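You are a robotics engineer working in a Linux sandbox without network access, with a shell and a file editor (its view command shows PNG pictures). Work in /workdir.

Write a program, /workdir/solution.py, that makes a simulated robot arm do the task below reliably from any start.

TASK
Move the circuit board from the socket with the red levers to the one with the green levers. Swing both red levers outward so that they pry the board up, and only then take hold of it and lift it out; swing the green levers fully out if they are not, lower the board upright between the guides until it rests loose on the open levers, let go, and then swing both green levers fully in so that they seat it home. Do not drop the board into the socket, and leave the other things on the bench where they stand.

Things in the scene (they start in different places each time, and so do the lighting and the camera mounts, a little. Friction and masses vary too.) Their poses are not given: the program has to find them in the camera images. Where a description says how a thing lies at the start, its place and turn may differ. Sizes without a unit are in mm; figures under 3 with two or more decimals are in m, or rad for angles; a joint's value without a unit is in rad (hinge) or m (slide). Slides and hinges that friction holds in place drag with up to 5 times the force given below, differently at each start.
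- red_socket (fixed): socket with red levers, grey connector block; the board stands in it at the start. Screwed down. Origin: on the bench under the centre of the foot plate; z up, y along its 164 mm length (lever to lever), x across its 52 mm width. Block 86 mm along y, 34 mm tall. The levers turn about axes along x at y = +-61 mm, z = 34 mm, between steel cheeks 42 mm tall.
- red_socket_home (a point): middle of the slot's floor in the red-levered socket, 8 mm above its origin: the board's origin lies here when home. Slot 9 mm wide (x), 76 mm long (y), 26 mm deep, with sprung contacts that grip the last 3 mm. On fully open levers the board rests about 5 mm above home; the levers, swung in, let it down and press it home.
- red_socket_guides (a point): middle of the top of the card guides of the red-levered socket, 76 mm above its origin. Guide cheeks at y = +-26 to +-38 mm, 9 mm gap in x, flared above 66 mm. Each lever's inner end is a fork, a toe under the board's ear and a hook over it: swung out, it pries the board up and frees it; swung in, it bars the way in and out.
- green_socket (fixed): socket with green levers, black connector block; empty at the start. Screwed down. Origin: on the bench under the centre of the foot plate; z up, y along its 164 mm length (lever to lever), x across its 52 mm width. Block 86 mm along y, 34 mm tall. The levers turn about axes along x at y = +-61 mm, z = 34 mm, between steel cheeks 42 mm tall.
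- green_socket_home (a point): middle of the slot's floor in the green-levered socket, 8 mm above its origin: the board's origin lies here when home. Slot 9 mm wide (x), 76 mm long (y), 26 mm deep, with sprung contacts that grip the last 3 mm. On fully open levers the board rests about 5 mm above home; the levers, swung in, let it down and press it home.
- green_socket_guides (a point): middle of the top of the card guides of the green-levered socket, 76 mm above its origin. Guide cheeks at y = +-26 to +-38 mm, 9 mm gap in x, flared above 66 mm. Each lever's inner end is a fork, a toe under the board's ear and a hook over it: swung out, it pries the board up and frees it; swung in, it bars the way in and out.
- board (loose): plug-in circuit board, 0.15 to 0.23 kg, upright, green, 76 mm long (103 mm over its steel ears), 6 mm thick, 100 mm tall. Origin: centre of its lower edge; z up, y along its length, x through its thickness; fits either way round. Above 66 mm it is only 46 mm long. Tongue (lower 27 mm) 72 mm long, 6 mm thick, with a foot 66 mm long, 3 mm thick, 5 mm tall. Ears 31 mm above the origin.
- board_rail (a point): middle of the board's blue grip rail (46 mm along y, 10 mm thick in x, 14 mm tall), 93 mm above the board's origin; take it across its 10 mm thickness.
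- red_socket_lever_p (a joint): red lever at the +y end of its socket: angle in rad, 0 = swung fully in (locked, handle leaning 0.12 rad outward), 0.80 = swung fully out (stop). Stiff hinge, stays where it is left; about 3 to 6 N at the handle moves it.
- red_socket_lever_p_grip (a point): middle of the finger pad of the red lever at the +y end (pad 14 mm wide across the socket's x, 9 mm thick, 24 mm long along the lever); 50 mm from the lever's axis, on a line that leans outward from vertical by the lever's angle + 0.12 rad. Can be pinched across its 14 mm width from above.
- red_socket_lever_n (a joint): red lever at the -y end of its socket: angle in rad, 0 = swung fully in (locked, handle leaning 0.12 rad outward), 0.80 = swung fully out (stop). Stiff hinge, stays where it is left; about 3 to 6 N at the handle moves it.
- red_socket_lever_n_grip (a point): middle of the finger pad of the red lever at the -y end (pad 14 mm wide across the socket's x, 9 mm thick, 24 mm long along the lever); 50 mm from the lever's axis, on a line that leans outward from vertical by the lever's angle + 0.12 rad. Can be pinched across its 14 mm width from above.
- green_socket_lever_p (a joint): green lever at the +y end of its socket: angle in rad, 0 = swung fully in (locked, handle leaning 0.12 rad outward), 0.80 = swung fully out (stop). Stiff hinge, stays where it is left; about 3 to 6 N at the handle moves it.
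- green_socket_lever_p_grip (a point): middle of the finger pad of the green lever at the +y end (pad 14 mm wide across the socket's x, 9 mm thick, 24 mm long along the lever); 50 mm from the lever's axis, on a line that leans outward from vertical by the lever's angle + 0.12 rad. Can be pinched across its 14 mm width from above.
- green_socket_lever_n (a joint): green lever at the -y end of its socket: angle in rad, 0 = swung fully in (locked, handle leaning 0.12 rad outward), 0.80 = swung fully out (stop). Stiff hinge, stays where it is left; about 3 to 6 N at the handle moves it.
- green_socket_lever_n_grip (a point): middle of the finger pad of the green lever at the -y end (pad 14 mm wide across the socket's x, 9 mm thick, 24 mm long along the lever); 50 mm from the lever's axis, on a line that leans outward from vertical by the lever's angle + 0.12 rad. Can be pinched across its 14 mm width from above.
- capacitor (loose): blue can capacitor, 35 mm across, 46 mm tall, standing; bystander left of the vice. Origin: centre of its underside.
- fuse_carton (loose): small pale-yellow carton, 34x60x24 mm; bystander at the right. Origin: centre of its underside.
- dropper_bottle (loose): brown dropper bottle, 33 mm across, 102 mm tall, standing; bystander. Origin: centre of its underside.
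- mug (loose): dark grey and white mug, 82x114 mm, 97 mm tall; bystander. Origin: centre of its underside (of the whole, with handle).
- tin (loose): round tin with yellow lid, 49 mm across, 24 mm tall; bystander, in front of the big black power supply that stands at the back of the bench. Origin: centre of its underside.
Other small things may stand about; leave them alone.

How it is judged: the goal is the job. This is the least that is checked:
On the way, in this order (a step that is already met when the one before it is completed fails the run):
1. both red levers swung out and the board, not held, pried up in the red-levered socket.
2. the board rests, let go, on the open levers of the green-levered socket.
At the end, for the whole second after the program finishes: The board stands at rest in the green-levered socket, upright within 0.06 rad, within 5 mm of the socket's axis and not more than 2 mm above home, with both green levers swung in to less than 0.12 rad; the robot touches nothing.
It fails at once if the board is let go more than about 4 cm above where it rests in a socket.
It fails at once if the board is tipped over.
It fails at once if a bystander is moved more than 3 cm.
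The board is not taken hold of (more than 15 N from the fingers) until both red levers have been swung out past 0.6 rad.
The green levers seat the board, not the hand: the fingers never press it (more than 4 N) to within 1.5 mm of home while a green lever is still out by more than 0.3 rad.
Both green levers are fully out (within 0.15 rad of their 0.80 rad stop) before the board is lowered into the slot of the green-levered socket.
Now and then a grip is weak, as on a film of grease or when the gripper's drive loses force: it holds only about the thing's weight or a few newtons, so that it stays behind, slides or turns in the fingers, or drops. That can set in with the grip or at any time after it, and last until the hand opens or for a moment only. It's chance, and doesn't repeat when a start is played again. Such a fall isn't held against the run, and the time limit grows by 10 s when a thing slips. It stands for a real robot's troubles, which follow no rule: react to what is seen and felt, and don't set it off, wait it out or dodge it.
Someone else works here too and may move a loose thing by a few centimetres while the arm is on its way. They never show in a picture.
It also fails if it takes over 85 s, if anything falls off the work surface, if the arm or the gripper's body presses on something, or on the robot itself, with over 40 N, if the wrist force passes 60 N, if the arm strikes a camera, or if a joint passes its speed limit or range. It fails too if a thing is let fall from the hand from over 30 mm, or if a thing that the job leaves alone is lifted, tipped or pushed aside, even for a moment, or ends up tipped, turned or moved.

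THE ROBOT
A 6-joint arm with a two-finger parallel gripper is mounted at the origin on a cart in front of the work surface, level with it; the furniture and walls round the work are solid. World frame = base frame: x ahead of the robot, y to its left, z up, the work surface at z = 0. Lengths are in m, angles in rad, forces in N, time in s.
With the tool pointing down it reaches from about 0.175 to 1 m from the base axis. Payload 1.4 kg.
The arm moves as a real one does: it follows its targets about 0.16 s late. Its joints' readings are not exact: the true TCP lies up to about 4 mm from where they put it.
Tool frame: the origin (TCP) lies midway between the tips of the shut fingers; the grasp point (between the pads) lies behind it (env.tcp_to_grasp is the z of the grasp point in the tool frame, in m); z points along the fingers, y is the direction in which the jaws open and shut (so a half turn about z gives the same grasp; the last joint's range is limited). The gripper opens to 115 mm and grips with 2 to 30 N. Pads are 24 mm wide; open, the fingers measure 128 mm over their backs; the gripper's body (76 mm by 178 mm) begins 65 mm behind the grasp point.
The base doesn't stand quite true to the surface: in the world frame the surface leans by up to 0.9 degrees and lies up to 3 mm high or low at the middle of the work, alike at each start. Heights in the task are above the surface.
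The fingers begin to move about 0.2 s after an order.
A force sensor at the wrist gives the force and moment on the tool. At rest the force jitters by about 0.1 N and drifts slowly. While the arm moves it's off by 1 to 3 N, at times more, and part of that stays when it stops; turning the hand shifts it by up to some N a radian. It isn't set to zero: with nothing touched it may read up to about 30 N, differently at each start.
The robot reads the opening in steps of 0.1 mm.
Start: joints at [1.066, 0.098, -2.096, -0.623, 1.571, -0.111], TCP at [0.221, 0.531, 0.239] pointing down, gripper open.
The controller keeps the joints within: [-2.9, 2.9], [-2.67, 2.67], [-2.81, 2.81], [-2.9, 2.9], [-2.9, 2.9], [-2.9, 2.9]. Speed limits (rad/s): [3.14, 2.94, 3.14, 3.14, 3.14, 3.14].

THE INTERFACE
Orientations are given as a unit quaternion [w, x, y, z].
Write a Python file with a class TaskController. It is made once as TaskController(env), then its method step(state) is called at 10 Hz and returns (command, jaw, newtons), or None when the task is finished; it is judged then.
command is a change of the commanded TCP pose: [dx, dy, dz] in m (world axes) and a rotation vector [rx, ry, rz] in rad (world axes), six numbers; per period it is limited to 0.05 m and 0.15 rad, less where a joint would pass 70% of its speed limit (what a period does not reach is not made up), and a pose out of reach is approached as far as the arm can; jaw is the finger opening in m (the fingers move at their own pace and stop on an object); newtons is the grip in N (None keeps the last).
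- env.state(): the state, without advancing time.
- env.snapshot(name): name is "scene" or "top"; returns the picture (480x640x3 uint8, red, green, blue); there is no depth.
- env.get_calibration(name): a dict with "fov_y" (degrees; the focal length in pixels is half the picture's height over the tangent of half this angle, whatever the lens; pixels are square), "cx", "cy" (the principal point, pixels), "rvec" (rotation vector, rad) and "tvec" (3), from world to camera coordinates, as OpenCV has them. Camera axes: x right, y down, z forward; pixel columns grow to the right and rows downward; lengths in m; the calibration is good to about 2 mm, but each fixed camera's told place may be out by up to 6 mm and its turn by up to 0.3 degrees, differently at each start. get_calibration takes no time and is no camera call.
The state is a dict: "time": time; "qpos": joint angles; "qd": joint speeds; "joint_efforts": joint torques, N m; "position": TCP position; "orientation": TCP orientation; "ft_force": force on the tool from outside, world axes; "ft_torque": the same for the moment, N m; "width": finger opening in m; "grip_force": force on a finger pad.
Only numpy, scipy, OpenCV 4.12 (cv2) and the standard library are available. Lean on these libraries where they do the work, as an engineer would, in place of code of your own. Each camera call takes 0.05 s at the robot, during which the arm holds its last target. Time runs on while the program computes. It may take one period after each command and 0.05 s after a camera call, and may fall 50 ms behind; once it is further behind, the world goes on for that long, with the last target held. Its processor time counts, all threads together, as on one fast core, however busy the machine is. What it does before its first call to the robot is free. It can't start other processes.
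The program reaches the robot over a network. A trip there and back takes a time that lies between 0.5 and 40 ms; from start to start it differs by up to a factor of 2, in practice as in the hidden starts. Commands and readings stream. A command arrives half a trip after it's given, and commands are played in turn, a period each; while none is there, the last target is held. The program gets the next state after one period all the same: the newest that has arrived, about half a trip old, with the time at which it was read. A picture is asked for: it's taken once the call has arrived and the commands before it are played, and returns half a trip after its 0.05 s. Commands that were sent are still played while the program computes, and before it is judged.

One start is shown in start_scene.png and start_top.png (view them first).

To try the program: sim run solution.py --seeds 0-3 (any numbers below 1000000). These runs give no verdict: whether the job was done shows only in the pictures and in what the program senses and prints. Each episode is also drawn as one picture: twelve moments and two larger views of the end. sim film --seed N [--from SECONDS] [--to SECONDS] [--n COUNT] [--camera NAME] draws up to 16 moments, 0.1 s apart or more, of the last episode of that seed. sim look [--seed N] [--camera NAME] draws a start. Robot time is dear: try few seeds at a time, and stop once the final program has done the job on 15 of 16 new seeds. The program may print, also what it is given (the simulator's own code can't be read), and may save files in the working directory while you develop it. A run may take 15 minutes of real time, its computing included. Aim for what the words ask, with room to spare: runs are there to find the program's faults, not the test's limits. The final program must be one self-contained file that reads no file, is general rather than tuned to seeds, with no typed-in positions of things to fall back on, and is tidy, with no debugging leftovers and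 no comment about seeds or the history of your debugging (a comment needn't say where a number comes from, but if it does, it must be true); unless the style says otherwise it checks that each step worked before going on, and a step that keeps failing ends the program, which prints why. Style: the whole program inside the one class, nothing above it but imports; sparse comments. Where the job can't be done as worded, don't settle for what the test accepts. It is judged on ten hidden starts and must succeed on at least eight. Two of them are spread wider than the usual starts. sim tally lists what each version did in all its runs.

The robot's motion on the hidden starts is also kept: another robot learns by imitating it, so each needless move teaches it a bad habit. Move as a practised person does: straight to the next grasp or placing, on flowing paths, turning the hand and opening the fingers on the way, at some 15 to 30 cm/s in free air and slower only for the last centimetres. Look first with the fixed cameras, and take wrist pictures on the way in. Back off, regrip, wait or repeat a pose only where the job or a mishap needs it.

View /workdir/start_scene.png

View /workdir/start_top.png

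```bash
cd /workdir; ls -la; sim --help; sim run --help; sim look --help; sim film --help; nproc; python3 -V
```

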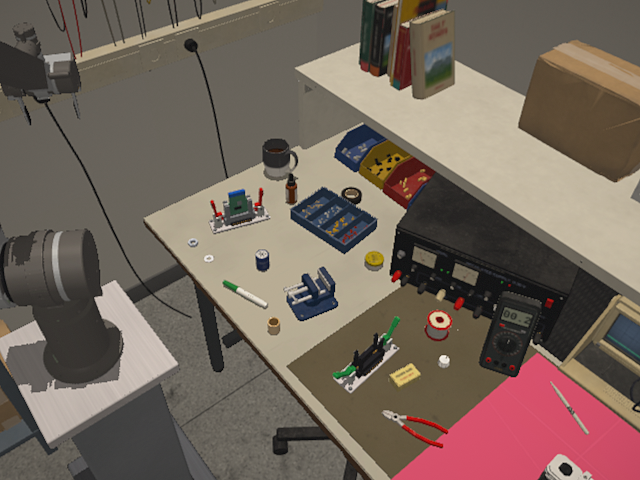

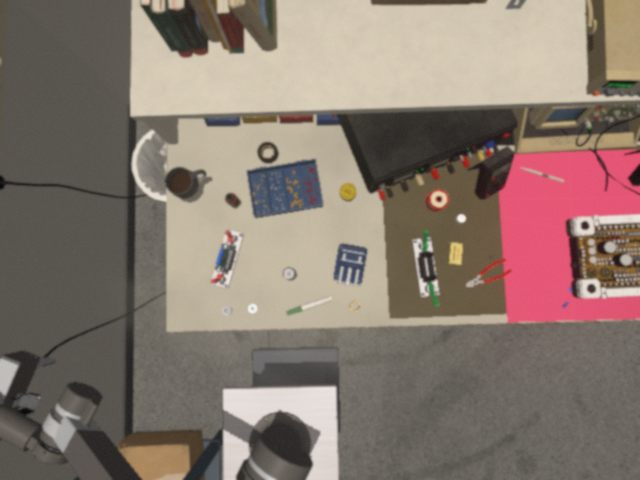

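```text
total 828
drwxr-xr-x  3 agent agent   4096 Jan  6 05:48 .
drwxr-xr-x 23 root  root    4096 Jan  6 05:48 ..
drwxr-xr-x  2 agent agent   4096 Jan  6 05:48 pics
-rw-r--r--  1 agent agent 415221 Jan  1  1970 start_scene.png
-rw-r--r--  1 agent agent 414809 Jan  1  1970 start_top.png
usage: sim [-h] {run,look,film,tally} ...

positional arguments:
  {run,look,film,tally}

options:
  -h, --help            show this help message and exit
usage: sim run [-h] [--seeds SEEDS] [--film] program

positional arguments:
  program

options:
  -h, --help     show this help message and exit
  --seeds SEEDS
  --film
usage: sim look [-h] [--seed SEED] [--camera CAMERA]

options:
  -h, --help       show this help message and exit
  --seed SEED
  --camera CAMERA
usage: sim film [-h] [--seed SEED] [--from START] [--to STOP] [--n N]
                [--camera CAMERA]

options:
  -h, --help       show this help message and exit
  --seed SEED
  --from START
  --to STOP
  --n N
  --camera CAMERA
4
Python 3.13.15
```

```bash
cd /workdir; mkdir -p data; cat > grab.py <<'E'
import numpy as np, cv2, pickle, os, time
class TaskController:
    def __init__(s, env):
        s.env=env
        print([a for a in dir(env) if not a.startswith('_')], env.tcp_to_grasp)
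        d={'state':env.state()}
        for n in ('scene','top'):
            d[n]=[env.snapshot(n) for _ in range(3)]; d[n+'_cal']=env.get_calibration(n)
            print(n,d[n+'_cal'])
        print(d['state'])
        pickle.dump(d,open('data/g_%d.pkl'%time.time_ns(),'wb'))
    def step(s,st): return None
E
time sim run grab.py --seeds 0-3; ls -la data pics; sim look --seed 1; sim tally
```

```text
seed 0: ran (1.62 s)
  peaks (forces smoothed over 0.04 s; joint_speed as a share of its limit): {'wrist_N': 0.02, 'joint_speed': 0.0}
  printed:
    ['IKError', 'get_calibration', 'snapshot', 'state', 'tcp_to_grasp'] -0.0115
    scene {'fov_y': 44.298353594139435, 'cx': 315.8633129452659, 'cy': 238.97660872427758, 'rvec': array([ 2.23321221, -0.83462627,  0.31376084]), 'tvec': array([-0.50600797,  0.23966136,  1.3265505 ])}
    top {'fov_y': 51.81259382021754, 'cx': 319.0043701308795, 'cy': 231.1920105159256, 'rvec': array([ 2.1711367 , -2.16593828,  0.09890984]), 'tvec': array([-0.11674918,  0.57722194,  1.34430571])}
    {'time': 0.0, 'qpos': array([ 1.06558377,  0.09859543, -2.09570167, -0.62243093,  1.57079802,
           -0.11143009]), 'qd': array([ 0.00160073, -0.00093445, -0.002977  , -0.00146467, -0.0021958 ,
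           -0.000246  ]), 'joint_efforts': array([ 1.54709418e-01, -1.80347809e+01,  1.51480907e+01, -2.28100522e+00,
            2.00600736e-03,  4.21730348e-03]), 'position': array([0.22058782, 0.53089665, 0.23806203]), 'orientation': array([ 2.44875883e-04,  8.31770319e-01,  5.55119671e-01, -4.75581734e-04]), 'ft_force': array([  8.90683519,  17.43711816, -29.22746895]), 'ft_torque': array([ 0.41893516, -0.52890443, -0.18729055]), 'grip_force': 0.0, 'width': 0.11509199999999999}
seed 1: ran (1.62 s)
  peaks (forces smoothed over 0.04 s; joint_speed as a share of its limit): {'wrist_N': 0.02, 'joint_speed': 0.0}
  printed:
    ['IKError', 'get_calibration', 'snapshot', 'state', 'tcp_to_grasp'] -0.0115
    scene {'fov_y': 44.298353594139435, 'cx': 315.8633129452659, 'cy': 238.97660872427758, 'rvec': array([ 2.23717057, -0.81272708,  0.33642253]), 'tvec': array([-0.52317506,  0.25718866,  1.30521651])}
    top {'fov_y': 51.81259382021754, 'cx': 319.0043701308795, 'cy': 231.1920105159256, 'rvec': array([ 2.16216205, -2.20450336,  0.07730276]), 'tvec': array([-0.12242765,  0.54617899,  1.35298068])}
    {'time': 0.0, 'qpos': array([ 1.06559773,  0.09860822, -2.09572114, -0.62244483,  1.57080196,
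           -0.11139317]), 'qd': array([-0.00058756,  0.00060814, -0.00251027, -0.00027936,  0.00389353,
            0.00251512]), 'joint_efforts': array([ 1.56940142e-01, -1.80482701e+01,  1.51531819e+01, -2.27947756e+00,
            1.33732789e-02,  9.68196646e-03]), 'position': array([0.22057643, 0.53089425, 0.23804677]), 'orientation': array([ 2.47353626e-04,  8.31776691e-01,  5.55110116e-01, -4.84639469e-04]), 'ft_force': array([  2.68458105, -16.39645493,  -7.53057725]), 'ft_torque': array([-0.17649104,  0.06880434, -0.20454096]), 'grip_force': 0.0, 'width': 0.11509199999999999}
seed 2: ran (1.62 s)
  peaks (forces smoothed over 0.04 s; joint_speed as a share of its limit): {'wrist_N': 0.02, 'joint_speed': 0.0}
  printed:
    ['IKError', 'get_calibration', 'snapshot', 'state', 'tcp_to_grasp'] -0.0115
    scene {'fov_y': 44.298353594139435, 'cx': 315.8633129452659, 'cy': 238.97660872427758, 'rvec': array([ 2.24888679, -0.80451069,  0.33590612]), 'tvec': array([-0.51881422,  0.2262151 ,  1.33166036])}
    top {'fov_y': 51.81259382021754, 'cx': 319.0043701308795, 'cy': 231.1920105159256, 'rvec': array([ 2.13471553, -2.19956366,  0.08913911]), 'tvec': array([-0.11071699,  0.56531913,  1.37201761])}
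    {'time': 0.0, 'qpos': array([ 1.06561652,  0.0986087 , -2.09571217, -0.62243223,  1.57078677,
           -0.11138196]), 'qd': array([-0.00098218, -0.00136758,  0.00220429,  0.00099409,  0.00236021,
           -0.00257284]), 'joint_efforts': array([ 1.54746373e-01, -1.80573377e+01,  1.51476887e+01, -2.28121029e+00,
            2.93941284e-03, -7.30732320e-03]), 'position': array([0.22057001, 0.53089818, 0.23804912]), 'orientation': array([ 2.55047374e-04,  8.31774580e-01,  5.55113276e-01, -4.82966291e-04]), 'ft_force': array([ -0.66309639,  -6.43458798, -25.02185072]), 'ft_torque': array([ 0.23212765,  0.33441631, -0.09133483]), 'grip_force': 0.0, 'width': 0.11509199999999999}
seed 3: ran (1.63 s)
  peaks (forces smoothed over 0.04 s; joint_speed as a share of its limit): {'wrist_N': 0.02, 'joint_speed': 0.0}
  printed:
    ['IKError', 'get_calibration', 'snapshot', 'state', 'tcp_to_grasp'] -0.0115
    scene {'fov_y': 44.298353594139435, 'cx': 315.8633129452659, 'cy': 238.97660872427758, 'rvec': array([ 2.26004644, -0.75969253,  0.34319306]), 'tvec': array([-0.51451782,  0.22911223,  1.32784798])}
    top {'fov_y': 51.81259382021754, 'cx': 319.0043701308795, 'cy': 231.1920105159256, 'rvec': array([ 2.16110649, -2.18913855,  0.07564606]), 'tvec': array([-0.1212098 ,  0.55899799,  1.37353467])}
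    {'time': 0.0, 'qpos': array([ 1.06560298,  0.09860619, -2.09572611, -0.62243382,  1.57082075,
           -0.11140052]), 'qd': array([-0.00150331,  0.0016314 ,  0.00053828,  0.001624  , -0.00018237,
           -0.00182972]), 'joint_efforts': array([ 1.46136687e-01, -1.80725721e+01,  1.51453712e+01, -2.26966955e+00,
            7.79363028e-03, -1.37259475e-03]), 'position': array([0.22056793, 0.53089331, 0.23804345]), 'orientation': array([ 2.42207616e-04,  8.31773191e-01,  5.55115353e-01, -4.95145359e-04]), 'ft_force': array([ 8.16144495, -0.16658383,  0.50089832]), 'ft_torque': array([-0.00309509, -0.10604888, -0.05306671]), 'grip_force': 0.0, 'width': 0.11509199999999999}
4 run
data:
total 21624
drwxr-xr-x 2 agent agent    4096 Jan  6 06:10 .
drwxr-xr-x 4 agent agent    4096 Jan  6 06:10 ..
-rw-r--r-- 1 agent agent 5531011 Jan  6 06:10 g_1799215845953326923.pkl
-rw-r--r-- 1 agent agent 5531011 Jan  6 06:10 g_1799215845993576101.pkl
-rw-r--r-- 1 agent agent 5531011 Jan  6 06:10 g_1799215846173009763.pkl
-rw-r--r-- 1 agent agent 5531011 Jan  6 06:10 g_1799215846447940861.pkl

pics:
total 8
drwxr-xr-x 2 agent agent 4096 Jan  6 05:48 .
drwxr-xr-x 4 agent agent 4096 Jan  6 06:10 ..
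picture: /workdir/pics/look_1.png
version 1, grab.py: 4 runs, on seeds 0-3; peak wrist force 0 N, highest fall 0 mm, largest shift of a thing to be left alone 0 mm
The program as it stands hasn't run.

real	0m13.715s
user	0m0.037s
sys	0m0.012s
```

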